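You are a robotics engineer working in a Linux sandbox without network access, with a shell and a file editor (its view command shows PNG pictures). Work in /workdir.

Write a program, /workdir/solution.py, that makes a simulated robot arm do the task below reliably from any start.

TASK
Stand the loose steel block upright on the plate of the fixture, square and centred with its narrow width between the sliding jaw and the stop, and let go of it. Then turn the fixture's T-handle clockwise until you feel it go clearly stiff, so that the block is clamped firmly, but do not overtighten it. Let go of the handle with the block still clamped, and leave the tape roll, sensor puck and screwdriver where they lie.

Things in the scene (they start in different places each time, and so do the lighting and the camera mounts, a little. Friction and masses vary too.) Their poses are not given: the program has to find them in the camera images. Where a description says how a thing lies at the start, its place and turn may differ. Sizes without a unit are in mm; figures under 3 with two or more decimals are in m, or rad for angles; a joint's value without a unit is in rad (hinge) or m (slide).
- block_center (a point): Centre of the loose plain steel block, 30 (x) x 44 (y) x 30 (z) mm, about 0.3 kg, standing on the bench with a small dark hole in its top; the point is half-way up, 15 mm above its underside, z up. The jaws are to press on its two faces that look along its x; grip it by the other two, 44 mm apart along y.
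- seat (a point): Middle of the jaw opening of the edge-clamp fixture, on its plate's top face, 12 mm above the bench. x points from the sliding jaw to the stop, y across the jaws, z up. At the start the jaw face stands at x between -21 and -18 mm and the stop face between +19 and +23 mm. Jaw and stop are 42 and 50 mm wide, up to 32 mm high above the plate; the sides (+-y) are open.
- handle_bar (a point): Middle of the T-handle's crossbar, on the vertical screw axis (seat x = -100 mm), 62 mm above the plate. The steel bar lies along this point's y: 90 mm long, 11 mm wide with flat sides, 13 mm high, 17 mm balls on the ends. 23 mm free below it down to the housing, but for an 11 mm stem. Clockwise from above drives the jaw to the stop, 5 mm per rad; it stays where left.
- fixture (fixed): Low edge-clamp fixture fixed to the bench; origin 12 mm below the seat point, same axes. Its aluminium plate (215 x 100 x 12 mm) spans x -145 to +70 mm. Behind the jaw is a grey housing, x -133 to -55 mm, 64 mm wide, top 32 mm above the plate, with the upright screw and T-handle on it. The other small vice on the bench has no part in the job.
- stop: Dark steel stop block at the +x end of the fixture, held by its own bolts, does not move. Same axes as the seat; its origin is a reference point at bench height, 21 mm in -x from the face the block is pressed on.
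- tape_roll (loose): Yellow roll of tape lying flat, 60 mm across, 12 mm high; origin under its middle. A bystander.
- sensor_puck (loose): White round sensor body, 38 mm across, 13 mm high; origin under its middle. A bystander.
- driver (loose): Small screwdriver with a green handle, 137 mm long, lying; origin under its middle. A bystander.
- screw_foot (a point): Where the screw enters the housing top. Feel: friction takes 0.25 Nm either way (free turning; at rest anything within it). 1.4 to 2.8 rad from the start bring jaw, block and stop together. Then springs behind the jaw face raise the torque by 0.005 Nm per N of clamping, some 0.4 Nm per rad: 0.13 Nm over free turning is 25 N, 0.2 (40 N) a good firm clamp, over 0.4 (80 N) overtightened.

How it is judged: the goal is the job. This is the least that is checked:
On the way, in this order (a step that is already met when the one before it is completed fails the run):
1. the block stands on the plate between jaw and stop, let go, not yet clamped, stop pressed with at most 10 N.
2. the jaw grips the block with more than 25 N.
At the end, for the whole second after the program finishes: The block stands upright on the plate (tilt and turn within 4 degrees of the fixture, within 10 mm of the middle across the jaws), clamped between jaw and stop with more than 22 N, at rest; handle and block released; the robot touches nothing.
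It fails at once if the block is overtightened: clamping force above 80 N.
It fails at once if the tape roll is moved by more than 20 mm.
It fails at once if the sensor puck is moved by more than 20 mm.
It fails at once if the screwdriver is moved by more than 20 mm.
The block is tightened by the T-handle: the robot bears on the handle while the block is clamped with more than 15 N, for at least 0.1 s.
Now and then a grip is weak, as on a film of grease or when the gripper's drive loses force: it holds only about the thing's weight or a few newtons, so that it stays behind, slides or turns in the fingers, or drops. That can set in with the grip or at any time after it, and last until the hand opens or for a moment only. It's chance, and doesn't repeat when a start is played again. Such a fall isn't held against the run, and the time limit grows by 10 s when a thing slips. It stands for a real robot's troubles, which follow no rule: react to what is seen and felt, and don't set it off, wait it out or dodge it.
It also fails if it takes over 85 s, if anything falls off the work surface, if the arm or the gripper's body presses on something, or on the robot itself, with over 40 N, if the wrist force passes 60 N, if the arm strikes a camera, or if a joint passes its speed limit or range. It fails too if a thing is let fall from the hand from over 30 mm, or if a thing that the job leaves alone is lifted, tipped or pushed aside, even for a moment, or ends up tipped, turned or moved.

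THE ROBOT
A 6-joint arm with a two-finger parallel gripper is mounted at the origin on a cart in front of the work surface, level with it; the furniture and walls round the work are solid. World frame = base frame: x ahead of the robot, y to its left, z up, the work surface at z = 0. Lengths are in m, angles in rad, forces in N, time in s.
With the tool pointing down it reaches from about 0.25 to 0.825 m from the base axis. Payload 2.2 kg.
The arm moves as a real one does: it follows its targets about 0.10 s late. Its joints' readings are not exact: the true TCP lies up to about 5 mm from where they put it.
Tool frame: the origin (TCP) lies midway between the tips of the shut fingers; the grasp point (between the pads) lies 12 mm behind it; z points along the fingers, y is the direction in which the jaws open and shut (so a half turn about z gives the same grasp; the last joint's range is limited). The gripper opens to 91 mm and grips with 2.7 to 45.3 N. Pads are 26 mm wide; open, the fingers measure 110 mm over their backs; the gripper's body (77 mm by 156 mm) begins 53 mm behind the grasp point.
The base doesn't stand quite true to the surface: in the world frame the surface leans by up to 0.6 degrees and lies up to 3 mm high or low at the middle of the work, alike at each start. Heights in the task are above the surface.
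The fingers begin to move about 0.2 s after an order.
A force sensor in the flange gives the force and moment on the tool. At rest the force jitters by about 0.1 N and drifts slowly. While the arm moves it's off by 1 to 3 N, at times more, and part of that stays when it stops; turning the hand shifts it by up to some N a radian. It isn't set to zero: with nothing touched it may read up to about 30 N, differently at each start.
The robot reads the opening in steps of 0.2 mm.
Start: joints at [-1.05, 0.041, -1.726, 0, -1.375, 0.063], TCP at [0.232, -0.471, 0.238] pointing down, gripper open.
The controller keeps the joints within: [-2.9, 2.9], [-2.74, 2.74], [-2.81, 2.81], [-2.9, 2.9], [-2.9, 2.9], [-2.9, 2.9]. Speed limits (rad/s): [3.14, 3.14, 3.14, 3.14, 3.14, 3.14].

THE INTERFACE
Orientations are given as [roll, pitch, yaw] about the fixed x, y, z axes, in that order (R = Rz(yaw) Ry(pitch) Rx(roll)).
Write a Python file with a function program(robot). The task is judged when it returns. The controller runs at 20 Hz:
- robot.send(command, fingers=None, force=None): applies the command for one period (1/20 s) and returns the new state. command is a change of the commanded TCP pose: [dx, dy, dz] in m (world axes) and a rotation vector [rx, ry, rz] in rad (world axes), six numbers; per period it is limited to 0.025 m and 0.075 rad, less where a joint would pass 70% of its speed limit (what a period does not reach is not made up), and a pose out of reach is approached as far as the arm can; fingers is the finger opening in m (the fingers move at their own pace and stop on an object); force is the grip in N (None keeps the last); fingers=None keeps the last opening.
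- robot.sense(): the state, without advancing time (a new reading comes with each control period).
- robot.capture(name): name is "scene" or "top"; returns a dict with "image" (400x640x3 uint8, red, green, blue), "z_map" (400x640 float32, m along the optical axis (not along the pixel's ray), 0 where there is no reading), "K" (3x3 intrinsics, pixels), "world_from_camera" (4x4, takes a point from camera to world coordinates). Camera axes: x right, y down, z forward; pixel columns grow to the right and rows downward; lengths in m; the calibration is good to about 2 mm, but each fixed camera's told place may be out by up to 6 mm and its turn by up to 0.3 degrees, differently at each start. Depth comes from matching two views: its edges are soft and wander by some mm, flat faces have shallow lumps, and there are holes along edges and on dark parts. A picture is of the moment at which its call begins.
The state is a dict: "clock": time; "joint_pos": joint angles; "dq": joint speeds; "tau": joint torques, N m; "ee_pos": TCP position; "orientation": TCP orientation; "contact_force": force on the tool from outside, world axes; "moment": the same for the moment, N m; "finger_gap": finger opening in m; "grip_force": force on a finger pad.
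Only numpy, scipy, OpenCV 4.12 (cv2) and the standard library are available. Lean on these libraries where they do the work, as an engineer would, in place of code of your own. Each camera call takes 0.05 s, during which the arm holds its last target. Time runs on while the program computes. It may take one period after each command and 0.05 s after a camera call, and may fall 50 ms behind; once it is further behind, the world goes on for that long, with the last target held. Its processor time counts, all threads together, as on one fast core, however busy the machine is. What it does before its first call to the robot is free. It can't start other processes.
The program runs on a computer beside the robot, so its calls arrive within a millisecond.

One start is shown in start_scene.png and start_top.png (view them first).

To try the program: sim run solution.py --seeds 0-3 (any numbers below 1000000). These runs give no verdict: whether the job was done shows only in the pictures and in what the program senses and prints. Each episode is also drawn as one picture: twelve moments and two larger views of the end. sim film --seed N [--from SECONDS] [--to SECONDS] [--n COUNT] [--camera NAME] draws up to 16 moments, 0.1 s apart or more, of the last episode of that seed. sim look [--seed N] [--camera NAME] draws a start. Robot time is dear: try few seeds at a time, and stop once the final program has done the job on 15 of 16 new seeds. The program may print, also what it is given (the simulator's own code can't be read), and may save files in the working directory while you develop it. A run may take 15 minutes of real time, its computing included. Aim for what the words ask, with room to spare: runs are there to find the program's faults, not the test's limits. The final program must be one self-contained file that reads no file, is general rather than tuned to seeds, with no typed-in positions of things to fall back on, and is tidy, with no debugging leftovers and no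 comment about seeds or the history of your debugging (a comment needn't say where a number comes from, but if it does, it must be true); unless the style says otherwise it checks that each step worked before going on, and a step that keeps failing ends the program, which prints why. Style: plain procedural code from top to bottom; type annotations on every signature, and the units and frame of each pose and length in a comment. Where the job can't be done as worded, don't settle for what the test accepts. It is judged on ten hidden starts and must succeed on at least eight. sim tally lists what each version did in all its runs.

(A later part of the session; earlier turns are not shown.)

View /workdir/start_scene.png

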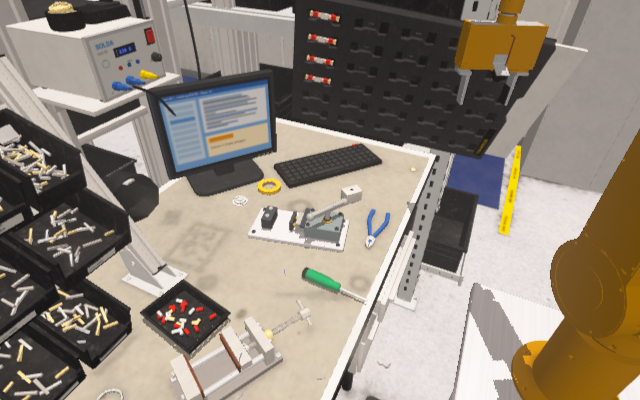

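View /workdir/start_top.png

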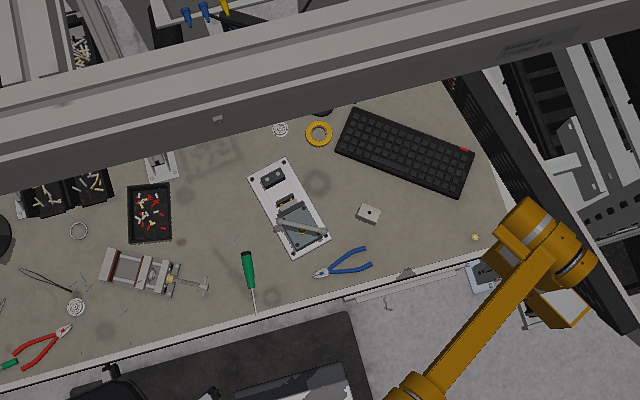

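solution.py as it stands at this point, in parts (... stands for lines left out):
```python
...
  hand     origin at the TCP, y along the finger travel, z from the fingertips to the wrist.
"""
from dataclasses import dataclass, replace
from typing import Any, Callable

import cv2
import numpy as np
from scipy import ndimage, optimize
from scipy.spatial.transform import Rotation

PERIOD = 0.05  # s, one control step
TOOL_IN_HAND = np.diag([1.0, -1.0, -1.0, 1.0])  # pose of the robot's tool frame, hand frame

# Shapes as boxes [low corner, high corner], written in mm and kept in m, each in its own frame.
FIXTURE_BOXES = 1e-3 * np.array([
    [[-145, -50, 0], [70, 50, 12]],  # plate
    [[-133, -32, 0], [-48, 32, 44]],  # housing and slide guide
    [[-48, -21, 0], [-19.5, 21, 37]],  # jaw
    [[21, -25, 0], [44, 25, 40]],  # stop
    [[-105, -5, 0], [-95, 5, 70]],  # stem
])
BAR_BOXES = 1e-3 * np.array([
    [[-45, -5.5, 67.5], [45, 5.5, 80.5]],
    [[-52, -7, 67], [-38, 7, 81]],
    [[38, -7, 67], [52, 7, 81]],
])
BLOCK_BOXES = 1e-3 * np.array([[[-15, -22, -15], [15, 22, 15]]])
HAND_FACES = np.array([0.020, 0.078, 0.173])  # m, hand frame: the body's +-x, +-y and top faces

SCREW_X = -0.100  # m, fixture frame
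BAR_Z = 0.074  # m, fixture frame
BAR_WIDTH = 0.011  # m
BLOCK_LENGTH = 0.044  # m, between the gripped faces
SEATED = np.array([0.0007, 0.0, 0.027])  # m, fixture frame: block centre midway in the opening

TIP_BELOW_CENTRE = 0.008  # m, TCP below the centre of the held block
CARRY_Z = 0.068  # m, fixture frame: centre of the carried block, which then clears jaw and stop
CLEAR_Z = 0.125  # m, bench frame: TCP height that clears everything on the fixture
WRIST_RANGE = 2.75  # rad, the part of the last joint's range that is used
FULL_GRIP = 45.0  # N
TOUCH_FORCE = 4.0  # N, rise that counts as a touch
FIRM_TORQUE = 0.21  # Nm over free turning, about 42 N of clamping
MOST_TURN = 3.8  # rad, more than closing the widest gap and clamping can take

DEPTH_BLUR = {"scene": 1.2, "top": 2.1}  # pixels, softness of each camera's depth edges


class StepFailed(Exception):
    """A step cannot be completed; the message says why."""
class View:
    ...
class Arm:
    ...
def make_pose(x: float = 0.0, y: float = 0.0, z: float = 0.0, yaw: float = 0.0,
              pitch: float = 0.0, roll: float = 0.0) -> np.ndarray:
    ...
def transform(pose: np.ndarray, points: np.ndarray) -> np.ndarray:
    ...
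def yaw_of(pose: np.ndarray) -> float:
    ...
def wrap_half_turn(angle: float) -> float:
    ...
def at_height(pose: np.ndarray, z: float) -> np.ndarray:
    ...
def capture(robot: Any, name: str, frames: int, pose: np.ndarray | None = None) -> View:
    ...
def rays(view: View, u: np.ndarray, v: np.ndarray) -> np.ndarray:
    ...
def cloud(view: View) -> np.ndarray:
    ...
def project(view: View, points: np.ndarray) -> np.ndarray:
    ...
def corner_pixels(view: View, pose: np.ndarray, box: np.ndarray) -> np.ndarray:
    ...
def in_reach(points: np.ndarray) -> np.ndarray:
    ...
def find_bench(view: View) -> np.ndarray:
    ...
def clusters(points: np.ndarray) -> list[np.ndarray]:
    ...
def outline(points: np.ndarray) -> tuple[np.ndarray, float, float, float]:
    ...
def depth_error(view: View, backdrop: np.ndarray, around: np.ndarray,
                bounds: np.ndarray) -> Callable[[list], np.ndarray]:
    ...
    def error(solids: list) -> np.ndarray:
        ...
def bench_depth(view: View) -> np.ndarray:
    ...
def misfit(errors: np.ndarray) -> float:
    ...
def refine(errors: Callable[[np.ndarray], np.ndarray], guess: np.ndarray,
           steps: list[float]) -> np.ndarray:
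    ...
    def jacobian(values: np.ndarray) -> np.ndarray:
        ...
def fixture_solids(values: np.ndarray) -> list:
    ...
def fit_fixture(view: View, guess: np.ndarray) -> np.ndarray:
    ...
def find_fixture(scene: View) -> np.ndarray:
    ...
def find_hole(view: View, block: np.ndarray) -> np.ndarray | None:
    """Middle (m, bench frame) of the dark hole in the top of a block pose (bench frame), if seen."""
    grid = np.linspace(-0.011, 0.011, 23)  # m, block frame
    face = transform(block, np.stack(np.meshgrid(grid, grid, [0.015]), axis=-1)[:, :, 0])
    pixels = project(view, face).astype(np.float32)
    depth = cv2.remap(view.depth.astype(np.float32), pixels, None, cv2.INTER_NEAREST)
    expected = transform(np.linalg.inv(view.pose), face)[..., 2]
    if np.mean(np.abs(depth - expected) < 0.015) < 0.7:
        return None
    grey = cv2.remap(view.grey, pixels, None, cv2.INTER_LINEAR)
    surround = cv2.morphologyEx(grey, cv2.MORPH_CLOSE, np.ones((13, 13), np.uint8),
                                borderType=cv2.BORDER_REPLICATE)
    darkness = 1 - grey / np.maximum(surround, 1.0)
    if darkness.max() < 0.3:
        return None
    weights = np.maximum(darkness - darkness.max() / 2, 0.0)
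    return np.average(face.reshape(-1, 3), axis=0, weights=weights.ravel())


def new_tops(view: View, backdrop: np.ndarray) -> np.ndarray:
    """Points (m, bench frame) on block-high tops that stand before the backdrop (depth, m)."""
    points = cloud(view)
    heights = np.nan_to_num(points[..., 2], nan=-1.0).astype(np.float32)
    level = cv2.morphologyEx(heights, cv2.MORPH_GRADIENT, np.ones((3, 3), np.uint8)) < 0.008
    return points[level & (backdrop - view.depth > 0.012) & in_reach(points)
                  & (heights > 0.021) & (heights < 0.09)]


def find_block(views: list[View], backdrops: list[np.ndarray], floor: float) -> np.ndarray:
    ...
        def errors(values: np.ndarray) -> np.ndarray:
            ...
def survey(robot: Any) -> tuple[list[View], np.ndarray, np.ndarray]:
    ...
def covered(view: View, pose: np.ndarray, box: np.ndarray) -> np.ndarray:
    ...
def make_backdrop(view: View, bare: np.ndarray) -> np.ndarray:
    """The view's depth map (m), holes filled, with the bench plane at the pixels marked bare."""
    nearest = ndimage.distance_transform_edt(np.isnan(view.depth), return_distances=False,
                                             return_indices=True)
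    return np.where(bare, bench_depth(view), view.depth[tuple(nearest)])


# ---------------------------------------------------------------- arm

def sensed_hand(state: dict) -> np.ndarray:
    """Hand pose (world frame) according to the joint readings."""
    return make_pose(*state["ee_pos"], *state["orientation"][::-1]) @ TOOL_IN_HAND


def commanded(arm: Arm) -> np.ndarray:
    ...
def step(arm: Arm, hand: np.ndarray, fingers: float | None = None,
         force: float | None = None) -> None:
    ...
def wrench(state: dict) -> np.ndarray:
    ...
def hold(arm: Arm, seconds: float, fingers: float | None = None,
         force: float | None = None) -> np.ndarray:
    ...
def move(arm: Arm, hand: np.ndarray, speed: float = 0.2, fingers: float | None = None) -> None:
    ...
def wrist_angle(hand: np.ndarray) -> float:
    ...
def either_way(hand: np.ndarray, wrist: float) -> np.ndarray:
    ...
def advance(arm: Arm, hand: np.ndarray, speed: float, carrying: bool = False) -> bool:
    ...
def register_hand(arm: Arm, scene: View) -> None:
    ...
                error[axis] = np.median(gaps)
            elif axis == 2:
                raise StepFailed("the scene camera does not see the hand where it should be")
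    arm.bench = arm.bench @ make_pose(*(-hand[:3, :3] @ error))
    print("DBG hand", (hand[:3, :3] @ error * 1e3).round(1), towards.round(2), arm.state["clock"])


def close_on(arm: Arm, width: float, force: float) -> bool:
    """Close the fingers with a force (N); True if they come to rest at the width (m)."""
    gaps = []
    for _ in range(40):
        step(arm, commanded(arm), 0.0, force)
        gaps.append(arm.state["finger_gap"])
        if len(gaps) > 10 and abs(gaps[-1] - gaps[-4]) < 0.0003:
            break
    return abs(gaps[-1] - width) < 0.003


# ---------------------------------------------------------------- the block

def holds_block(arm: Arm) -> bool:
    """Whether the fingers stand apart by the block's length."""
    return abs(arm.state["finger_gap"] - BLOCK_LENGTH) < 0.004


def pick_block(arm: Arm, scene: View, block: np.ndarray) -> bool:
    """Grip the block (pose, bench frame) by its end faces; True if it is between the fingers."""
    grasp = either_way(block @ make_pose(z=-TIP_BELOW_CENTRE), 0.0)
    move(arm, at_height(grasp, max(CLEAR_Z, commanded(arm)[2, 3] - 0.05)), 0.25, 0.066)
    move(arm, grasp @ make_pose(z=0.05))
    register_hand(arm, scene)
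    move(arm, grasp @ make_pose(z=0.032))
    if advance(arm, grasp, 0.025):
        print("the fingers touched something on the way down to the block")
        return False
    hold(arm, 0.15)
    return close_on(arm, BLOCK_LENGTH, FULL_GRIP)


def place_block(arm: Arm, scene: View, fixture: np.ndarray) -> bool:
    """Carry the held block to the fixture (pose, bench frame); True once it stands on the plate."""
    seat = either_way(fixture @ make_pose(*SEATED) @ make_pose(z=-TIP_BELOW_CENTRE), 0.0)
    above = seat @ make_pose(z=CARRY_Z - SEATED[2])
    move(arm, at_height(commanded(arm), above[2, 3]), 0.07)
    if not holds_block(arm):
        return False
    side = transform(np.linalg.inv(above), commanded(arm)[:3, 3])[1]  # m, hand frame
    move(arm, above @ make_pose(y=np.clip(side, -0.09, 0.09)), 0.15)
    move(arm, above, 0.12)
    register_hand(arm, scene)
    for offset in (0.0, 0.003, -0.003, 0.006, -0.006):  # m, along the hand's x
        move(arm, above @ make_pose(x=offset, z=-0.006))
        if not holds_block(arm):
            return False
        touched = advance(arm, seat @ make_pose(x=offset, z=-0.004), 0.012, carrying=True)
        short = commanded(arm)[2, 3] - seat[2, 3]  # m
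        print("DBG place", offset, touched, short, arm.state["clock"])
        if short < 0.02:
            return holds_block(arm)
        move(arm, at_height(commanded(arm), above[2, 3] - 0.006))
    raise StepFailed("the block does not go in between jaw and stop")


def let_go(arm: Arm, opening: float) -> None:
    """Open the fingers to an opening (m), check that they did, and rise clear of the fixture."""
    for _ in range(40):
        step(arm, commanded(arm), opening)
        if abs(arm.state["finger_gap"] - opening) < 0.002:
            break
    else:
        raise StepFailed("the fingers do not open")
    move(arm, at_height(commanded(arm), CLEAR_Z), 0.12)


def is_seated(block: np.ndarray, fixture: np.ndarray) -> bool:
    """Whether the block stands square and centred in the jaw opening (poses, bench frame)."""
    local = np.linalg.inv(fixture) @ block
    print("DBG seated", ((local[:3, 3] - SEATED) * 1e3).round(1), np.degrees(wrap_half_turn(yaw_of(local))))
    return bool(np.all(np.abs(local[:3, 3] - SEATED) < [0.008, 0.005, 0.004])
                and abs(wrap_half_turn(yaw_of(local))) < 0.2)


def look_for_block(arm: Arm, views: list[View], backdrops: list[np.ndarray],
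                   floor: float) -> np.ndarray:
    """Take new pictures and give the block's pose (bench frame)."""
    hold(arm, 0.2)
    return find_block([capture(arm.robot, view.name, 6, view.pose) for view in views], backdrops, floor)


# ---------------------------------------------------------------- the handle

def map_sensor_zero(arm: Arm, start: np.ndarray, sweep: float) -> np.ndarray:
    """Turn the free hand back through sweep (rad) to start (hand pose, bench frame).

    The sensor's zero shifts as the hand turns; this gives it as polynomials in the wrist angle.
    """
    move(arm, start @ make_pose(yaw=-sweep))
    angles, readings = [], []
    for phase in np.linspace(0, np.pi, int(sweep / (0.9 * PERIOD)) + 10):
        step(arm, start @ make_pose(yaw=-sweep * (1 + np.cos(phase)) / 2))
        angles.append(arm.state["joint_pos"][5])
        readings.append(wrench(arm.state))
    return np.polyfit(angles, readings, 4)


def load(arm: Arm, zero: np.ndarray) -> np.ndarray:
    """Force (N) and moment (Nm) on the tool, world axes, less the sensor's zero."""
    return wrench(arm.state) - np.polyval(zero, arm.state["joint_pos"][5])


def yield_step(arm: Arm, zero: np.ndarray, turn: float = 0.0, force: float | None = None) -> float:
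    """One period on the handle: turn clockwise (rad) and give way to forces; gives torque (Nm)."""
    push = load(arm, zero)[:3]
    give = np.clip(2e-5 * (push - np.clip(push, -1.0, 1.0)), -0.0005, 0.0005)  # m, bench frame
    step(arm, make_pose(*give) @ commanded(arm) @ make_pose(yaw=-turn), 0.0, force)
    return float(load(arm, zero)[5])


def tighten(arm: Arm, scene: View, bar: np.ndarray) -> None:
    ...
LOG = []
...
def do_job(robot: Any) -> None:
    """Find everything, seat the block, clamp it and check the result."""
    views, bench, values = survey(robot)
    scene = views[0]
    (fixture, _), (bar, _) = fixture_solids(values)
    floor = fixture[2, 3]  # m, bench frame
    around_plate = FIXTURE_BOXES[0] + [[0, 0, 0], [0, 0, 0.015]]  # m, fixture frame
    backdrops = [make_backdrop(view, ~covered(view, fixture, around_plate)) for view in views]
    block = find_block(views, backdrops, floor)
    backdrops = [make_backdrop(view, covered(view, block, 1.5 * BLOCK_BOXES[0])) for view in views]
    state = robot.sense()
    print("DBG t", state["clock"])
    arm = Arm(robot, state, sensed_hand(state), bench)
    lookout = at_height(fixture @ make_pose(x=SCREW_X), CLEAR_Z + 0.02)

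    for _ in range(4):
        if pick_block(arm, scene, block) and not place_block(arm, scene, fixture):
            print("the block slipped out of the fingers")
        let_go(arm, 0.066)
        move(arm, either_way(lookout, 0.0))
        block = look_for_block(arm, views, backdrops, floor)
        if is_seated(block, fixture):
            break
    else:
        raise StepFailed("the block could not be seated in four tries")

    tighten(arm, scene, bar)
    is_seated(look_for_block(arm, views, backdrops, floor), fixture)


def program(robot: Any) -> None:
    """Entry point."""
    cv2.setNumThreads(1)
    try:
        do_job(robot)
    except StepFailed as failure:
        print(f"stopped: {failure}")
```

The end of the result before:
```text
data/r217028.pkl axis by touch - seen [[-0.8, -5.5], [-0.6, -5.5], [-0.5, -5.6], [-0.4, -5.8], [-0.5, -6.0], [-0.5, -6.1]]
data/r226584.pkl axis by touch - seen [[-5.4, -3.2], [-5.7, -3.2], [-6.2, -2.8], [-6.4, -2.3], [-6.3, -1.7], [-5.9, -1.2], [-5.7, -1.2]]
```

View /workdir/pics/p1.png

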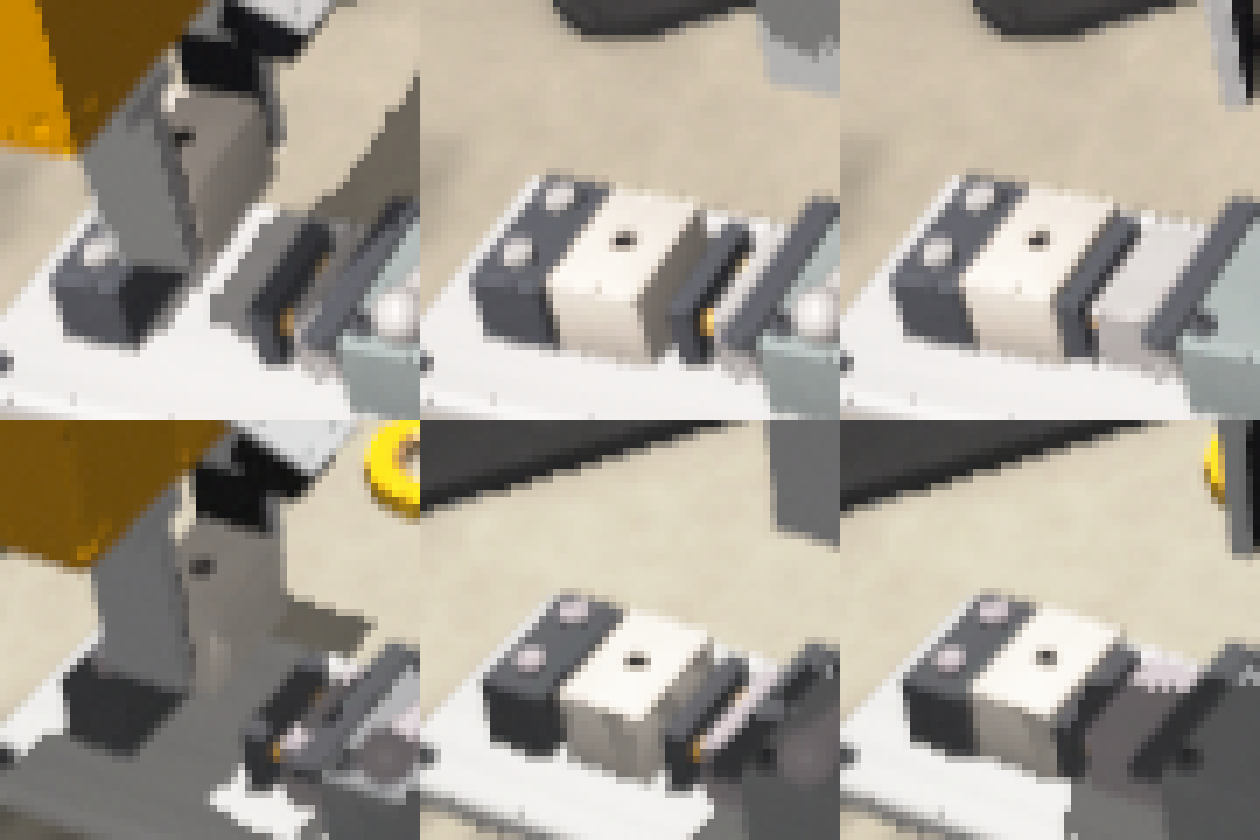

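```bash
cd /workdir; cat > dev/v8.py <<'E'
import sys,pickle,glob,numpy as np,cv2,io,contextlib
sys.path.insert(0,'.');import solution as S
class R:
    def __init__(s,d):s.d=d;s.i=0
    def capture(s,n):s.i+=1;return s.d[n][s.i%len(s.d[n])]
rows=[]
for k in range(6):
    d=pickle.load(open(f'data/s{k}.pkl','rb'))
    with contextlib.redirect_stdout(io.StringIO()): v,b,val=S.survey(R(d))
    fx=S.fixture_solids(val)[0][0];row=[]
    for view in v:
        out=[]
        for x,y in ((-136,41),(61,41),(-136,-41),(61,-41)):
            g=np.linspace(-.007,.007,29);G=np.stack(np.meshgrid(g+x/1e3,g+y/1e3,[.0125]),-1)[:,:,0]
            im=cv2.remap(view.grey,S.project(view,S.transform(fx,G)).astype(np.float32),None,1);w=np.maximum((im.min()+np.median(im))/2-im,0)
            out.append((np.average(G.reshape(-1,3),0,w.ravel())[:2]*1e3).round(1).tolist())
        print(k,view.name,out)
        G=np.stack(np.meshgrid(np.arange(-.16,.085,.0004),np.arange(-.06,.06,.0004),[.012]),-1)[:,:,0]
        im=cv2.remap(d[view.name][0]['image'][...,::-1].copy(),S.project(view,S.transform(fx,G)).astype(np.float32),None,2)
        cv2.rectangle(im,(37,25),(575,275),(0,0,255));row.append(im)
    rows.append(np.hstack(row))
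cv2.imwrite('pics/p1.png',np.vstack(rows))
rows=[]
for f in sorted(glob.glob('data/r*.pkl')):
    D=pickle.load(open(f,'rb'));row=[]
    for n,i,c in D['caps'][2:]:
        if n!='scene':continue
        st=D['log'][i-1];view=S.View(n,c['K'],c['world_from_camera'],np.where(c['z_map']>0,c['z_map'],np.nan),c['image'][...,0])
        class Q:
            def capture(s,n):return c
            def sense(s):return st
            def send(s,*a):return st
        arm=S.Arm(Q(),st,S.sensed_hand(st),np.eye(4));S.register_hand(arm,view);H=np.linalg.inv(arm.bench)@S.sensed_hand(st)
        u=S.project(view,S.transform(H,np.array([0,0,.09]))).astype(int)-[55,60];im=cv2.resize(cv2.getRectSubPix(c['image'][...,::-1].copy(),(111,121),(float(u[0]+55),float(u[1]+60))),None,fx=5,fy=5,interpolation=2)
        g=st['finger_gap']/2
        for box in ([[-.02,-.078,.087],[.02,.078,.173]],[[-.013,-g,0],[.013,g,.03]]):
            p=(S.corner_pixels(view,H,np.array(box))-u+.5)*5
            for a in range(8):
                for e in (1,2,4):cv2.line(im,tuple(p[a].astype(int)),tuple(p[a^e].astype(int)),(0,0,255))
        row.append(im)
    rows.append(np.hstack(row[:3]))
cv2.imwrite('pics/p2.png',np.vstack(rows))
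E
python3 dev/v8.py
```

View /workdir/pics/p1.png

View /workdir/pics/p2.png

```text
0 scene [[-132.1, 38.1], [59.8, 37.8], [-131.3, -41.6], [60.9, -37.6]]
0 top [[-131.5, 40.1], [59.0, 39.5], [-131.4, -39.9], [55.4, -39.3]]
1 scene [[-131.3, 37.8], [59.3, 37.3], [-131.9, -42.0], [58.1, -43.1]]
1 top [[-132.1, 38.9], [58.4, 38.0], [-132.4, -40.9], [58.1, -42.0]]
2 scene [[-130.9, 37.0], [61.0, 37.2], [-130.8, -41.7], [60.3, -36.5]]
2 top [[-132.7, 39.1], [55.4, 40.1], [-132.6, -40.5], [55.0, -39.5]]
3 scene [[-131.1, 38.2], [60.1, 37.3], [-131.1, -41.1], [58.4, -36.4]]
3 top [[-132.0, 40.3], [61.2, 43.9], [-132.0, -39.6], [62.8, -43.1]]
4 scene [[-130.7, 39.1], [60.7, 37.1], [-130.8, -41.2], [61.5, -37.8]]
4 top [[-131.3, 40.7], [58.9, 37.2], [-132.4, -39.7], [57.7, -42.6]]
5 scene [[-130.9, 38.6], [59.4, 36.4], [-130.8, -41.0], [57.3, -39.7]]
5 top [[-130.9, 40.2], [60.5, 36.4], [-131.4, -40.0], [58.8, -43.2]]
DBG hand [ 1.8  6.2 -6.9] [0.27 0.68 0.36] 4.6583
DBG hand [-2.1  5.4 -5.3] [-0.37  0.52  0.35] 11.2083
DBG hand [-2.8  4.7 -6.4] [-0.28  0.52  0.26] 21.9083
DBG hand [-3.1  5.3 -5.8] [-0.58 -0.1   0.28] 40.3583
DBG hand [2.2 1.4 0.8] [-0.36  0.67  0.36] 4.05
DBG hand [2.  3.1 0.2] [-0.38  0.52  0.36] 10.05
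DBG hand [ 1.4  3.1 -0.1] [-0.28  0.52  0.27] 16.5
DBG hand [-1.1  2.8  1. ] [-0.57 -0.11  0.29] 35.0
```

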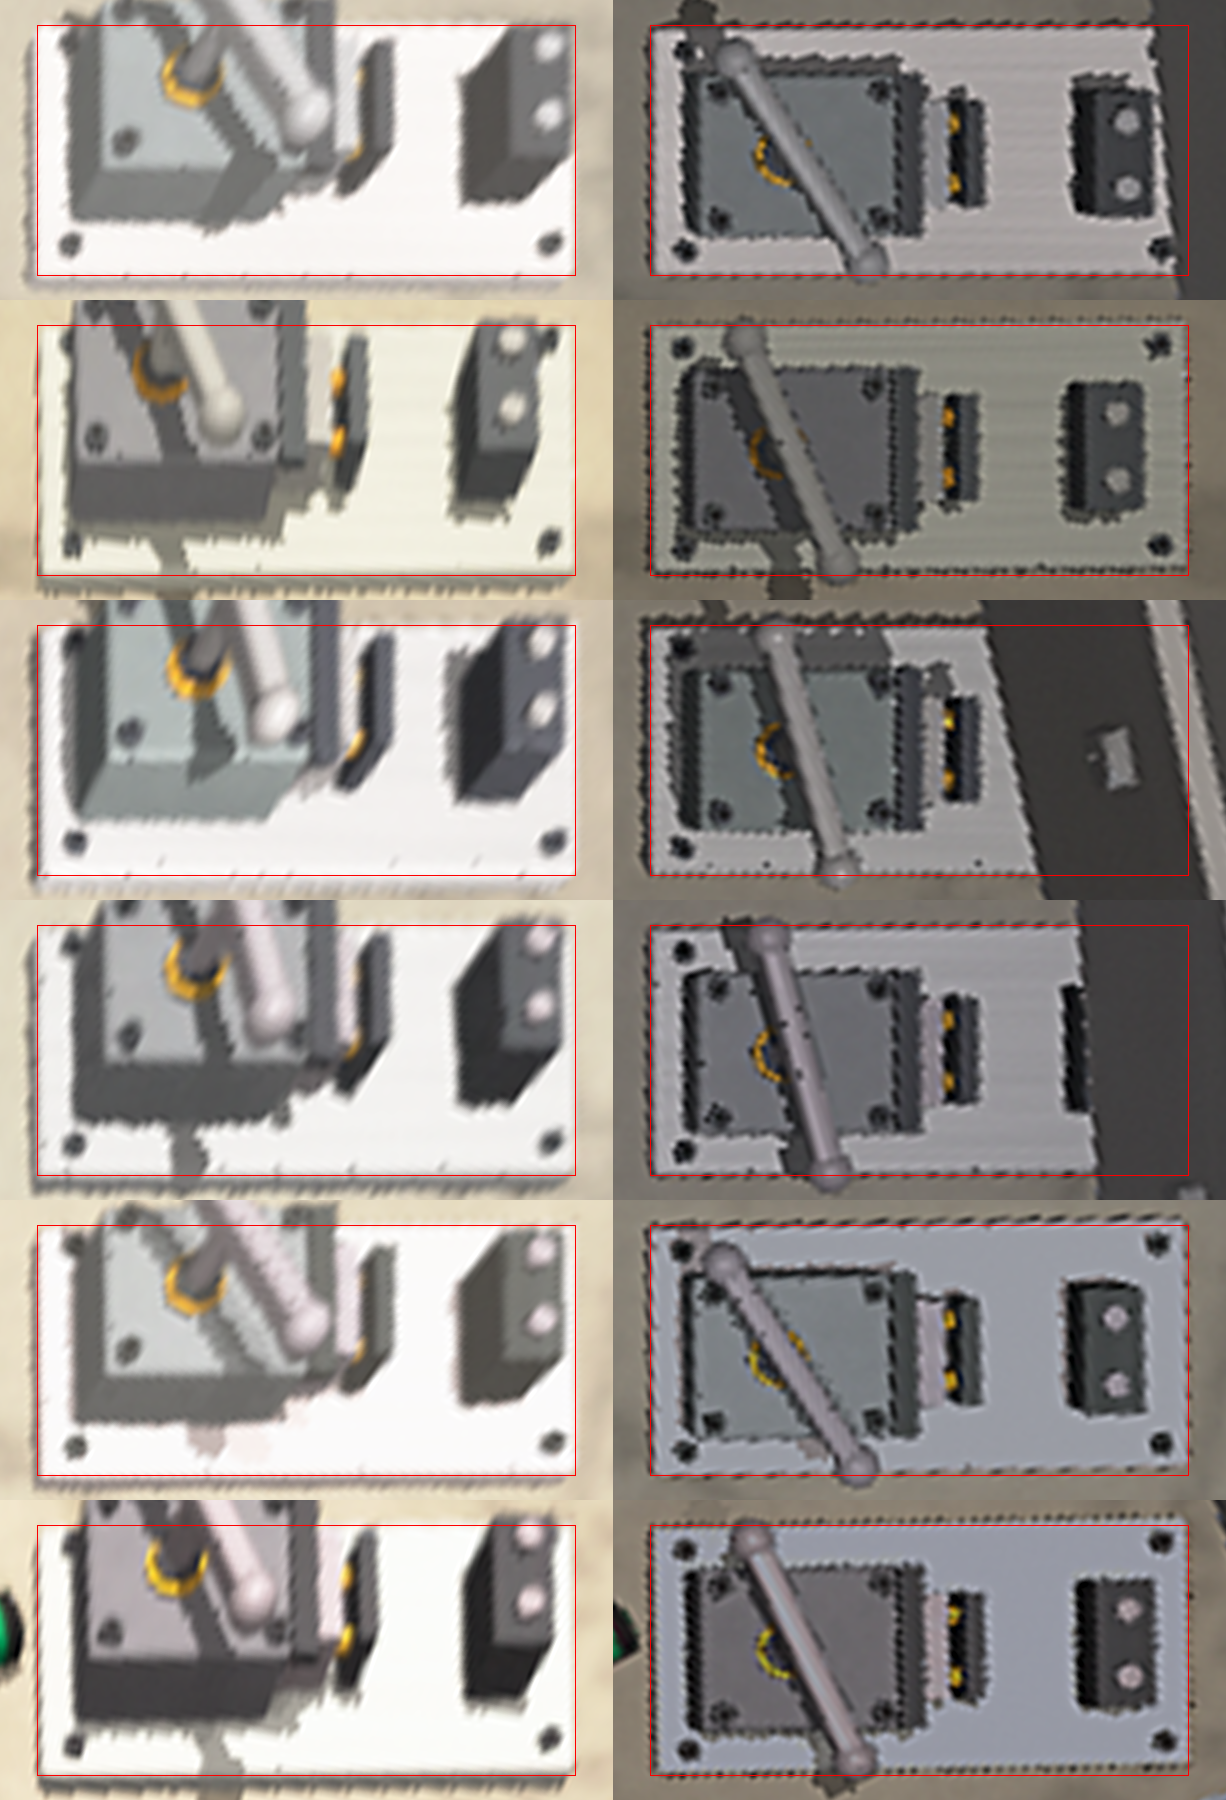

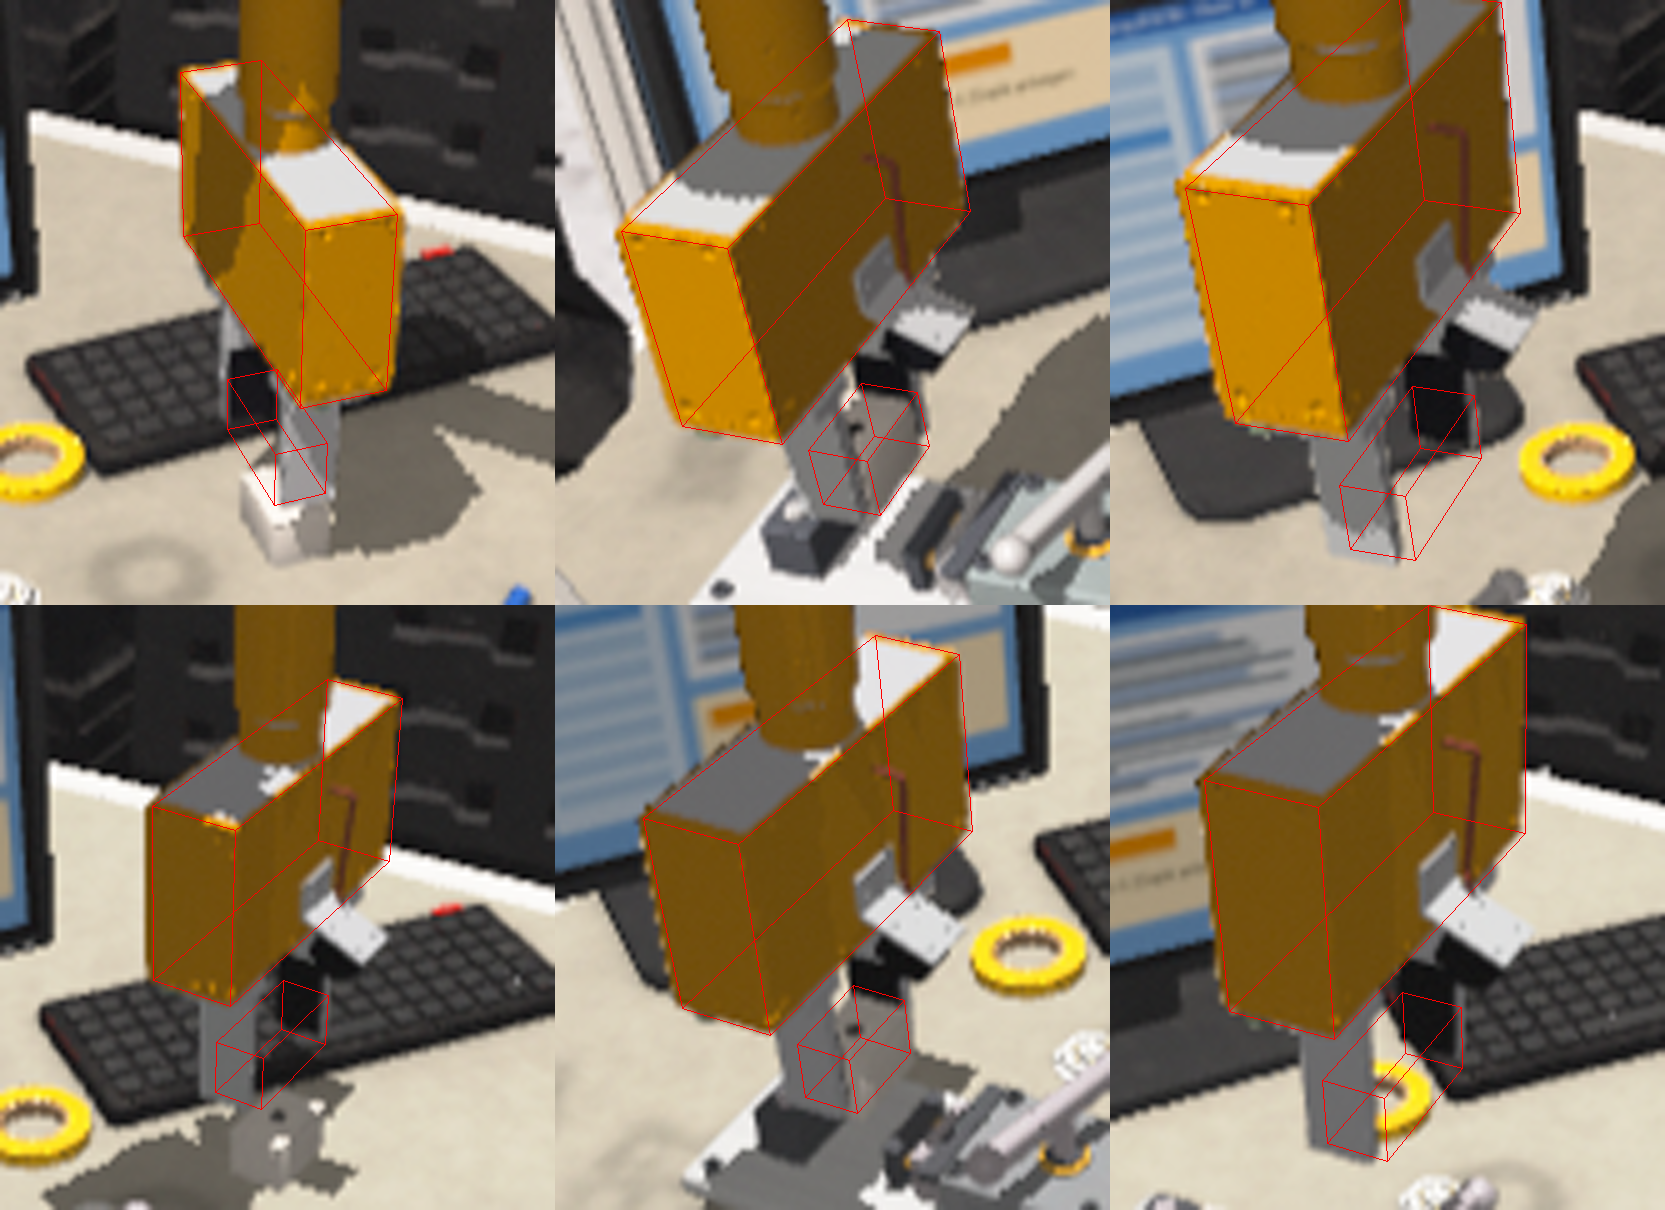

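```bash
cd /workdir; python3 - <<'E'
s=open('solution.py').read()
def between(a,b,new):
    global s
    i=s.index(a);j=s.index(b,i);s=s[:i]+new+s[j:]
s=s.replace("[0.020, 0.078, 0.173]","[0.0215, 0.078, 0.173]")
s=s.replace("from scipy import ndimage, optimize\n","from scipy import ndimage, optimize\nfrom scipy.spatial import KDTree\n")
s=s.replace("FIRM_TORQUE = 0.21","FREE_TORQUE = 0.25  # Nm, free turning until it has been measured\nFIRM_TORQUE = 0.21")
s=s.replace("MOST_TURN = 3.8","LEAST_TURN = 1.3  # rad, less than closing the narrowest gap takes\nMOST_TURN = 3.8")
between("    grid = np.linspace(-0.011","def new_tops",'''    grid = np.linspace(-0.012, 0.012, 25)  # m, block frame: 1 mm cells on the top face
    face = transform(block, np.stack(np.meshgrid(grid, grid, [0.015]), axis=-1)[:, :, 0])
    pixels = project(view, face).astype(np.float32)
    depth = cv2.remap(view.depth.astype(np.float32), pixels, None, cv2.INTER_NEAREST)
    on_face = np.abs(depth - transform(np.linalg.inv(view.pose), face)[..., 2]) < 0.015
    grey = cv2.remap(view.grey, pixels, None, cv2.INTER_LINEAR)
    inner = grey[5:-5, 5:-5]
    darkest = np.add(np.unravel_index(inner.argmin(), inner.shape), 5)
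    if on_face.mean() < 0.7 or inner.min() > 0.7 * np.median(grey):
        return None
    for share in (0.5, 0.25):  # the lower level parts the hole from a shadow that touches it
        level = inner.min() + share * (np.median(grey) - inner.min())
        labels = ndimage.label(grey < level)[0]
        spot = labels == labels[tuple(darkest)]
        if spot.sum() < 110 and spot[1:-1, 1:-1].sum() == spot.sum():
            return np.average(face[spot], axis=0, weights=level - grey[spot])
    return None


''')
between("def pick_block","def let_go",'''def pick_block(arm: Arm, scene: View, block: np.ndarray) -> bool:
    """Grip the block (pose, bench frame) by its end faces; True if it is between the fingers."""
    grasp = either_way(block @ make_pose(z=-TIP_BELOW_CENTRE), 0.0)
    move(arm, at_height(grasp, CLEAR_Z), 0.22, BLOCK_OPENING)
    move(arm, grasp @ make_pose(z=0.05))
    register_hand(arm, scene)
    move(arm, grasp @ make_pose(z=0.036))
    advance(arm, grasp, 0.025)
    if commanded(arm)[2, 3] > grasp[2, 3] + 0.01:
        return False
    hold(arm, 0.15)
    return close_on(arm, BLOCK_LENGTH)


def detour(start: np.ndarray, goal: np.ndarray, clutter: np.ndarray) -> np.ndarray:
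    """Pose between two hand poses by way of which the block keeps off the clutter (points, m).

    All are in the bench frame. The hand keeps away from tall things, and the block does not pass
    over low ones if a short way round exists, so that it would drop on bare bench.
    """
    low, tall = KDTree(clutter[:, :2]), KDTree(clutter[clutter[:, 2] > 0.05, :2])
    ends = start[:2, 3], goal[:2, 3]

    def cost(via: np.ndarray) -> float:
        """Length (m) of the way over a point (m, bench frame), weighted by what it passes."""
        total = 0.0
        for end in ends:
            path = np.linspace(end, via, 20)
            weight = (1 + 200 * np.maximum(0.05 - low.query(path)[0], 0)
                      + 1000 * np.maximum(0.09 - tall.query(path)[0], 0))
            total += np.linalg.norm(end - via) * weight.mean()
        return total

    offsets = np.linspace(-0.1, 0.1, 9)  # m
    via = min((np.mean(ends, axis=0) + (x, y) for x in offsets for y in offsets), key=cost)
    halfway = np.arctan2(via[1], via[0]) - (wrist_angle(start) + wrist_angle(goal)) / 2
    return make_pose(*via, goal[2, 3], halfway)


def place_block(arm: Arm, scene: View, fixture: np.ndarray, clutter: np.ndarray) -> bool:
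    """Carry the held block past the clutter (points, m) and stand it in the fixture (pose).

    Both are in the bench frame. True if it got there; if it won't go in, it is put back.
    """
    seat = either_way(fixture @ make_pose(*SEATED) @ make_pose(z=-TIP_BELOW_CENTRE), 0.0)
    above = seat @ make_pose(z=CARRY_Z - SEATED[2])
    origin = commanded(arm)
    route = [at_height(origin, max(above[2, 3], origin[2, 3] + 0.01))]
    side = transform(np.linalg.inv(above), origin[:3, 3])[1]  # m, hand frame
    beside = above @ make_pose(y=np.clip(side, -0.08, 0.08))
    if np.linalg.norm(beside[:2, 3] - origin[:2, 3]) > 0.08:
        route.append(detour(route[0], beside, clutter))
    route += [beside, above]
    for pose, speed in zip(route, (0.07, 0.14, 0.14, 0.14)):
        move(arm, pose, speed)
        if not holds_block(arm):
            return False
    register_hand(arm, scene)
    for offset in (0.0, -0.003, 0.003, -0.006, 0.006):  # m, along the hand's x
        move(arm, above @ make_pose(x=offset, z=-0.006))
        advance(arm, seat @ make_pose(x=offset, z=-0.004), 0.014, carrying=True)
        short = commanded(arm)[2, 3] - seat[2, 3]  # m; the tops of jaw and stop give over 0.022
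        print("DBG place", offset, short, arm.state["clock"])
        if short < 0.018 or not holds_block(arm):
            return holds_block(arm)
        move(arm, at_height(commanded(arm), above[2, 3] - 0.006))
    for pose in route[::-1] + [origin @ make_pose(z=0.025)]:
        move(arm, pose, 0.14)
    advance(arm, origin @ make_pose(z=-0.003), 0.014, carrying=True)
    return False


''')
s=s.replace('''def close_on(arm: Arm, width: float, force: float) -> bool:
    """Close the fingers with a force (N); True''','''def close_on(arm: Arm, width: float) -> bool:
    """Close the fingers with full force; True''').replace("step(arm, commanded(arm), 0.0, force)\n        gaps","step(arm, commanded(arm), 0.0, FULL_GRIP)\n        gaps")
s=s.replace("CARRY_Z = ","BLOCK_OPENING = 0.066  # m, finger opening round the block\nBAR_OPENING = 0.040  # m, finger opening round the bar\nCARRY_Z = ",1)
between("def yield_step","LOG = []",'''def yield_step(arm: Arm, zero: np.ndarray, turn: float, fingers: float, force: float) -> None:
    """One period on the handle, giving way to forces: clockwise turn (rad), opening (m), grip (N)."""
    push = load(arm, zero)[:3]
    give = np.clip(2.5e-5 * (push - np.clip(push, -1.0, 1.0)), -0.0005, 0.0005)  # m, bench frame
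    step(arm, make_pose(*give) @ commanded(arm) @ make_pose(yaw=-turn), fingers, force)


def grip_handle(arm: Arm, scene: View, bar: np.ndarray, sweep: float) -> tuple[np.ndarray, float]:
    """Grip the middle of the bar (pose, bench frame) in order to turn it by up to sweep (rad).

    Gives the sensor's zero and how far (rad) the wrist can turn from here, 0 if the grip failed.
    """
    grasp = either_way(bar @ make_pose(z=BAR_Z - 0.010), np.pi / 2 - WRIST_RANGE)
    room = min(WRIST_RANGE - wrist_angle(grasp), sweep)
    zero = map_sensor_zero(arm, at_height(grasp, CLEAR_Z), room)
    move(arm, grasp @ make_pose(z=0.03), fingers=BAR_OPENING)
    register_hand(arm, scene)
    move(arm, grasp @ make_pose(z=0.024))
    if advance(arm, grasp, 0.025):
        return zero, 0.0
    zero[-1] += hold(arm, 0.4, 0.022) - np.polyval(zero, arm.state["joint_pos"][5])
    for opening in np.linspace(0.022, 0.0, 20):  # m
        yield_step(arm, zero, 0.0, opening, 8.0)
    for force in np.r_[np.linspace(8.0, FULL_GRIP, 10), np.full(6, FULL_GRIP)]:
        yield_step(arm, zero, 0.0, 0.0, force)
    print("DBG grip", arm.state["finger_gap"], (commanded(arm) - grasp)[:3, 3] * 1e3, arm.state["clock"])
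    return zero, room if holds_bar(arm) else 0.0


def holds_bar(arm: Arm) -> bool:
    """Whether the pads lie flat on the bar; a bar that lags behind the hand prises them apart."""
    return abs(arm.state["finger_gap"] - BAR_WIDTH) < 0.0015


def tighten(arm: Arm, scene: View, bar: np.ndarray) -> None:
    """Turn the T-handle (bar pose, bench frame) clockwise until it is firm, and let go."""
    turned = 0.0  # rad, in all
    free_torques = [FREE_TORQUE]
    for _ in range(4):
        zero, room = grip_handle(arm, scene, bar, MOST_TURN - turned + 0.2)
        angle, excess, torques = 0.0, 0.0, []  # rad in this grip, Nm over free turning, Nm
        while angle < room and excess < FIRM_TORQUE and holds_bar(arm):
            turn = PERIOD * min(0.6 if excess < 0.06 else 0.25, 0.1 + 3 * angle)
            yield_step(arm, zero, turn, 0.0, FULL_GRIP)
            angle += turn
            torques.append(load(arm, zero)[5])
            if angle > 0.15 and turned + angle < 1.1:
                free_torques.append(torques[-1])
            if angle > 0.04:
                excess = np.median(torques[-5:]) - np.median(free_torques)
            LOG.append((arm.state["clock"], turned + angle, *load(arm, zero), arm.state["finger_gap"], arm.state["grip_force"], *(commanded(arm) - bar)[:3, 3]))
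        hold(arm, 0.2)
        firm = excess >= FIRM_TORQUE and holds_bar(arm)
        lag = np.arctan(np.clip(arm.state["finger_gap"] - BAR_WIDTH, 0.0, 0.012) / 0.026)  # rad
        print("DBG turned", angle, lag, np.median(free_torques), excess, (commanded(arm) - bar)[:3, 3] * 1e3, arm.state["clock"])
        turned += angle - lag
        bar = bar @ make_pose(yaw=lag - angle)
        let_go(arm, BAR_OPENING)
        if firm and turned < LEAST_TURN:
            raise StepFailed(f"the handle jams after only {turned:.2f} rad")
        if firm:
            print(f"handle firm after {turned:.2f} rad, {excess:.2f} Nm over free turning")
            return
        if turned > MOST_TURN:
            raise StepFailed(f"the handle is still slack after {turned:.2f} rad")
        print("taking a new grip on the handle")
    raise StepFailed("the handle could not be tightened in four grips")

''')
between("    for _ in range(4):\n        if pick_block","def program",'''    clutter = loose_things(scene, fixture, block)
    for _ in range(4):
        if not pick_block(arm, scene, block):
            print("the fingers did not get hold of the block")
        elif not place_block(arm, scene, fixture, clutter):
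            print("the block did not reach its seat in the fingers")
        let_go(arm, BLOCK_OPENING)
        move(arm, either_way(lookout, 0.0))
        block = look_for_block(arm, views, backdrops, floor)
        if is_seated(block, fixture):
            break
    else:
        raise StepFailed("the block could not be seated in four tries")

    tighten(arm, scene, bar)
    move(arm, at_height(commanded(arm), lookout[2, 3]))
    if not is_seated(look_for_block(arm, views, backdrops, floor), fixture):
        raise StepFailed("the block has shifted in the jaws")
    print("the block is clamped")


''')
s=s.replace('''# ---------------------------------------------------------------- arm''','''def loose_things(scene: View, fixture: np.ndarray, block: np.ndarray) -> np.ndarray:
    """Points (m) on all that stands on the bench but the block and the plate (bench frame)."""
    points = cloud(scene)[~covered(scene, block, 1.5 * BLOCK_BOXES[0])]
    points = points[in_reach(points) & (points[:, 2] > 0.006) & (points[:, 2] < 0.3)]
    local = transform(np.linalg.inv(fixture), points)
    low, high = FIXTURE_BOXES[0] + [[-0.01, -0.01, 0], [0.01, 0.01, 0.04]]  # m, fixture frame
    return points[~np.all((local > low) & (local < high), axis=1)][::3]


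# ---------------------------------------------------------------- arm''')
open('solution.py','w').write(s)
E
rm data/r*; cat solution.py dev/tail.py > dev/t.py; sim run dev/t.py --seeds 4-11 | tee out.txt | grep -v 'DBG cand\|drawn'
```

```text
seed 4: ran (38.02 s, 0.87 s of it while the program computed)
  peaks (forces smoothed over 0.04 s; joint_speed as a share of its limit): {'wrist_N': 7.95, 'joint_speed': 0.45}
  printed:
    DBG fixture [478.8 -21.4  -2.6 -53.6 951.2] [476.9 -21.7  -3.9 -74.3 955.1]
    DBG holes [array([ 2.5, -1.6, 15. ]), array([-0.1, -0.8, 15. ])]
    DBG t 1.7167
    DBG hand [2.4 1.9 3.8] [-0.39  0.56  0.37] 4.3167
    DBG hand [-2.3  1.2 -0.5] [-0.37  0.43  0.36] 10.1667
    DBG place 0.0 0.0008821428571428522 13.7667
    DBG holes [array([ 3. , -1.3, 15. ]), None]
    DBG seated [ 2.4 -0.9  0. ] 1.145202528331622
    DBG hand [ 0.8 -0.7 -0.3] [0.22 0.46 0.33] 24.8667
    DBG grip 0.010944 [-0.46057412  0.32658426  0.3723499 ] 29.0667
    DBG turned 2.4917595873764955 0.0 0.2615383338668825 0.21495338400377934 [-0.99180347  0.41191986 63.79594112] 34.3667
    handle firm after 2.49 rad, 0.21 Nm over free turning
    DBG holes [array([ 6.8, -1.9, 15. ]), None]
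    DBG seated [ 6.1 -1.2  0. ] 1.3008913970517262
    the block is clamped
    log 233079
seed 5: ran (40.24 s, 0.59 s of it while the program computed)
  peaks (forces smoothed over 0.04 s; joint_speed as a share of its limit): {'wrist_N': 17.05, 'joint_speed': 0.45}
  printed:
    DBG fixture [ 520.3  -26.6   -2.6  296.  1424.1] [ 517.2  -28.8   -2.   263.7 1406.6]
    DBG holes [array([ 0.4, -0.9, 15. ]), array([-1.3,  0.1, 15. ])]
    DBG t 1.4167
    DBG hand [6.6 4.4 3.7] [-0.43  0.48  0.34] 4.1667
    DBG hand [-2.4 -0.3 -1.1] [-0.25  0.52  0.34] 10.7667
    DBG place 0.0 -0.0019035714285714316 14.5667
    DBG holes [array([ 2.9, -0.9, 15. ]), None]
    DBG seated [-0.4 -1.8  0. ] 2.3136430879917746
    DBG hand [0.9 0.7 0.1] [0.41 0.36 0.31] 26.1167
    DBG grip 0.010752000000000001 [-0.47207247  0.98673201  0.53152258] 30.3167
    DBG turned 3.0792595873764914 0.0 0.24862162887574657 0.22602836164096451 [-2.68949736  2.35305416 63.32926054] 36.5667
    handle firm after 3.08 rad, 0.23 Nm over free turning
    DBG holes [array([ 6.2, -0.2, 15. ]), None]
    DBG seated [ 6.8 -1.6  0. ] -0.5036245945039234
    the block is clamped
    log 228591
seed 6: ran (39.13 s, 0.62 s of it while the program computed)
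  peaks (forces smoothed over 0.04 s; joint_speed as a share of its limit): {'wrist_N': 20.97, 'joint_speed': 0.45}
  printed:
    DBG fixture [520.2 -73.4  -3.   67.6 855.6] [516.1 -77.1  -2.1  65.2 865.1]
    DBG holes [array([ 2.2, -2.2, 15. ]), array([ 0.3,  0.8, 15. ])]
    DBG t 1.45
    DBG hand [8.6 2.7 3.3] [-0.58 -0.48  0.37] 3.8
    DBG hand [-2.9  1.3 -0.6] [-0.34  0.52  0.37] 10.95
    DBG place 0.0 0.0008821428571428661 14.55
    DBG holes [array([ 3.2, -2.9, 15. ]), None]
    DBG seated [ 1.4 -2.4  0. ] 2.8444208040798946
    DBG hand [-0.1 -0.2  0.5] [0.19 0.54 0.33] 25.95
    DBG grip 0.010944 [-0.31475618  1.63748538 -0.09036215] 30.15
    DBG turned 2.474259587376496 0.0 0.2609296135511232 0.21273535646037023 [-3.96460359 -3.51360791 65.79722659] 35.45
    handle firm after 2.47 rad, 0.21 Nm over free turning
    DBG holes [array([ 5.2, -3.1, 15. ]), None]
    DBG seated [ 6.6 -2.6  0. ] 0.276080878758523
    the block is clamped
    log 239429
seed 7: ran (39.73 s, 0.72 s of it while the program computed)
  peaks (forces smoothed over 0.04 s; joint_speed as a share of its limit): {'wrist_N': 16.34, 'joint_speed': 0.45}
  printed:
    DBG fixture [ 492.5  -37.2   -2.9  165.5 1521.6] [ 499.4  -40.1   -2.4  182.8 1533.4]
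    DBG holes [array([ 2.8, -3. , 15. ]), array([ 0.8,  1.1, 15. ])]
    DBG t 1.55
    DBG hand [-2.   3.1 -2.1] [-0.54  0.45  0.34] 4.3
    DBG hand [-0.9  0.6  0.1] [-0.31  0.48  0.34] 10.95
    DBG place 0.0 -0.0012071428571428563 14.7
    DBG holes [array([ 1.8, -1.3, 15. ]), None]
    DBG seated [-0.1 -1.7 -0. ] 4.677662813765137
    DBG hand [0.3 0.2 0.4] [0.43 0.31 0.3 ] 26.0
    DBG grip 0.010944 [-0.36970802  0.04836321 -0.172856  ] 30.2
    DBG turned 2.8217595873764934 0.0 0.2620155695437285 0.21540328161280786 [-1.98193256  0.93906044 62.75220989] 36.05
    handle firm after 2.82 rad, 0.22 Nm over free turning
    DBG holes [array([ 6. , -1.8, 15. ]), None]
    DBG seated [ 5.9 -1.9 -0. ] 4.272391100959332
    the block is clamped
    log 207756
seed 8: ran (38.63 s, 0.57 s of it while the program computed)
  peaks (forces smoothed over 0.04 s; joint_speed as a share of its limit): {'wrist_N': 20.03, 'joint_speed': 0.45}
  printed:
    DBG fixture [ 543.6  -86.2   -2.9  -17.2 1209.1] [ 540.5  -89.3   -3.1  -11.6 1212.1]
    DBG holes [array([ 1.8, -2.7, 15. ]), array([-1.2, -0.4, 15. ])]
    DBG t 1.4083
    DBG hand [-0.1  0.9  4.4] [-0.79 -0.16  0.37] 3.4083
    DBG hand [ 4.7  2.3 -0.4] [-0.44  0.5   0.36] 10.2583
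    DBG place 0.0 -0.001207142857142851 14.0083
    DBG holes [array([ 3.1, -3.4, 15. ]), None]
    DBG seated [ 1.2 -2.5  0. ] -3.8395951647650137
    DBG hand [ 0.1 -0.3 -1.2] [0.35 0.49 0.33] 25.4583
    DBG grip 0.010944 [-0.24467953  1.08427501 -0.41565122] 29.6583
    DBG turned 2.4917595873764955 0.0 0.26221024053075015 0.2182431124441505 [-2.69328636  2.05903844 63.45588845] 34.9583
    handle firm after 2.49 rad, 0.22 Nm over free turning
    DBG holes [array([ 6. , -2.7, 15. ]), None]
    DBG seated [ 6.6 -2.6  0. ] -2.6495759865005972
    the block is clamped
    log 206828
seed 9: ran (39.1 s, 0.65 s of it while the program computed)
  peaks (forces smoothed over 0.04 s; joint_speed as a share of its limit): {'wrist_N': 14.21, 'joint_speed': 0.45}
  printed:
    DBG fixture [ 533.  -139.4   -2.7  153.1 1052.7] [ 542.7 -138.7   -1.1  153.8 1036. ]
    DBG holes [array([ 1.3, -3.7, 15. ]), array([-0.1, -0.3, 15. ])]
    DBG t 1.5
    DBG hand [ 1.7 -0.7 -3.3] [-0.78 -0.25  0.35] 3.5
    DBG hand [-2.6  2.7  3.1] [-0.32  0.61  0.34] 10.4
    DBG place 0.0 0.0008821428571428522 14.0
    DBG holes [array([ 2.9, -1. , 15. ]), None]
    DBG seated [ 1.6 -2.1  0. ] -5.891286902873547
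    DBG hand [ 0.5 -0.5 -2.1] [0.34 0.56 0.31] 25.75
    DBG grip 0.010944 [-0.1048339   0.43665124  0.56413831] 29.95
    DBG turned 2.559259587376496 0.0 0.2648798255377817 0.21288270576140217 [-0.20854138 -3.31974688 66.00520842] 35.45
    handle firm after 2.56 rad, 0.21 Nm over free turning
    DBG holes [array([ 7. , -2.6, 15. ]), None]
    DBG seated [ 7.  -2.6  0. ] 0.903149550999564
    the block is clamped
    log 218225
seed 10: ran (38.18 s, 0.62 s of it while the program computed)
  peaks (forces smoothed over 0.04 s; joint_speed as a share of its limit): {'wrist_N': 18.68, 'joint_speed': 0.44}
  printed:
    DBG fixture [ 519.8  -20.6   -2.7  -30.3 1036.5] [ 521.2  -20.4   -3.1  -35.1 1002.7]
    DBG holes [array([ 1.5, -2. , 15. ]), array([-0.1,  0.3, 15. ])]
    DBG t 1.4583
    DBG hand [ 2.1  1.2 -0.4] [0.23 0.66 0.34] 4.2083
    DBG hand [0.2 2.  1. ] [-0.42  0.43  0.34] 10.6583
    DBG place 0.0 0.005060714285714293 13.9583
    DBG holes [array([ 3.7, -2.4, 15. ]), None]
    DBG seated [ 2.3 -1.5  0. ] -0.2590534912751095
    DBG hand [-0.4  0.7  0.4] [0.22 0.49 0.31] 25.2083
    DBG grip 0.010944 [-0.46819691  1.12247613  0.4809504 ] 29.4083
    DBG turned 2.336759587376497 0.0 0.2609096017280816 0.21837476505841813 [-1.3294841   1.43297895 62.05833555] 34.5083
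    handle firm after 2.34 rad, 0.22 Nm over free turning
    DBG holes [array([ 7.5, -1.9, 15. ]), None]
    DBG seated [ 6.2 -1.  -0. ] -2.4443039902824095
    the block is clamped
    log 208523
seed 11: ran (40.43 s, 0.68 s of it while the program computed)
  peaks (forces smoothed over 0.04 s; joint_speed as a share of its limit): {'wrist_N': 17.84, 'joint_speed': 0.45}
  printed:
    DBG fixture [ 592.6  -68.2   -3.1  227.2 1347.2] [ 588.2  -68.5   -3.   204.6 1250.4]
    DBG holes [array([ 1.8, -3.7, 15. ]), array([ 0.7, -1.4, 15. ])]
    DBG t 1.5167
    DBG hand [-0.6  0.4  1.2] [-0.57 -0.41  0.37] 3.8167
    DBG hand [-1.4  1.8 -0.4] [-0.36  0.56  0.36] 11.0667
    DBG place 0.0 -0.001207142857142851 14.8167
    DBG holes [array([ 2.8, -2.6, 15. ]), None]
    DBG seated [-1.4 -2.9  0. ] 2.2516145660430067
    DBG hand [ 0.1 -0.4 -0.2] [0.39 0.48 0.33] 26.3667
    DBG grip 0.010944 [-0.50922393  0.07710954  0.34823889] 30.5667
    DBG turned 2.979259587376493 0.0 0.2539424734621545 0.21232230938770563 [-2.00046057  0.3979414  64.77277807] 36.7667
    handle firm after 2.98 rad, 0.21 Nm over free turning
    DBG holes [array([ 6.3, -1.1, 15. ]), None]
    DBG seated [ 7.7 -2.3  0. ] 5.867079377951375
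    the block is clamped
    log 209004
8 run
```

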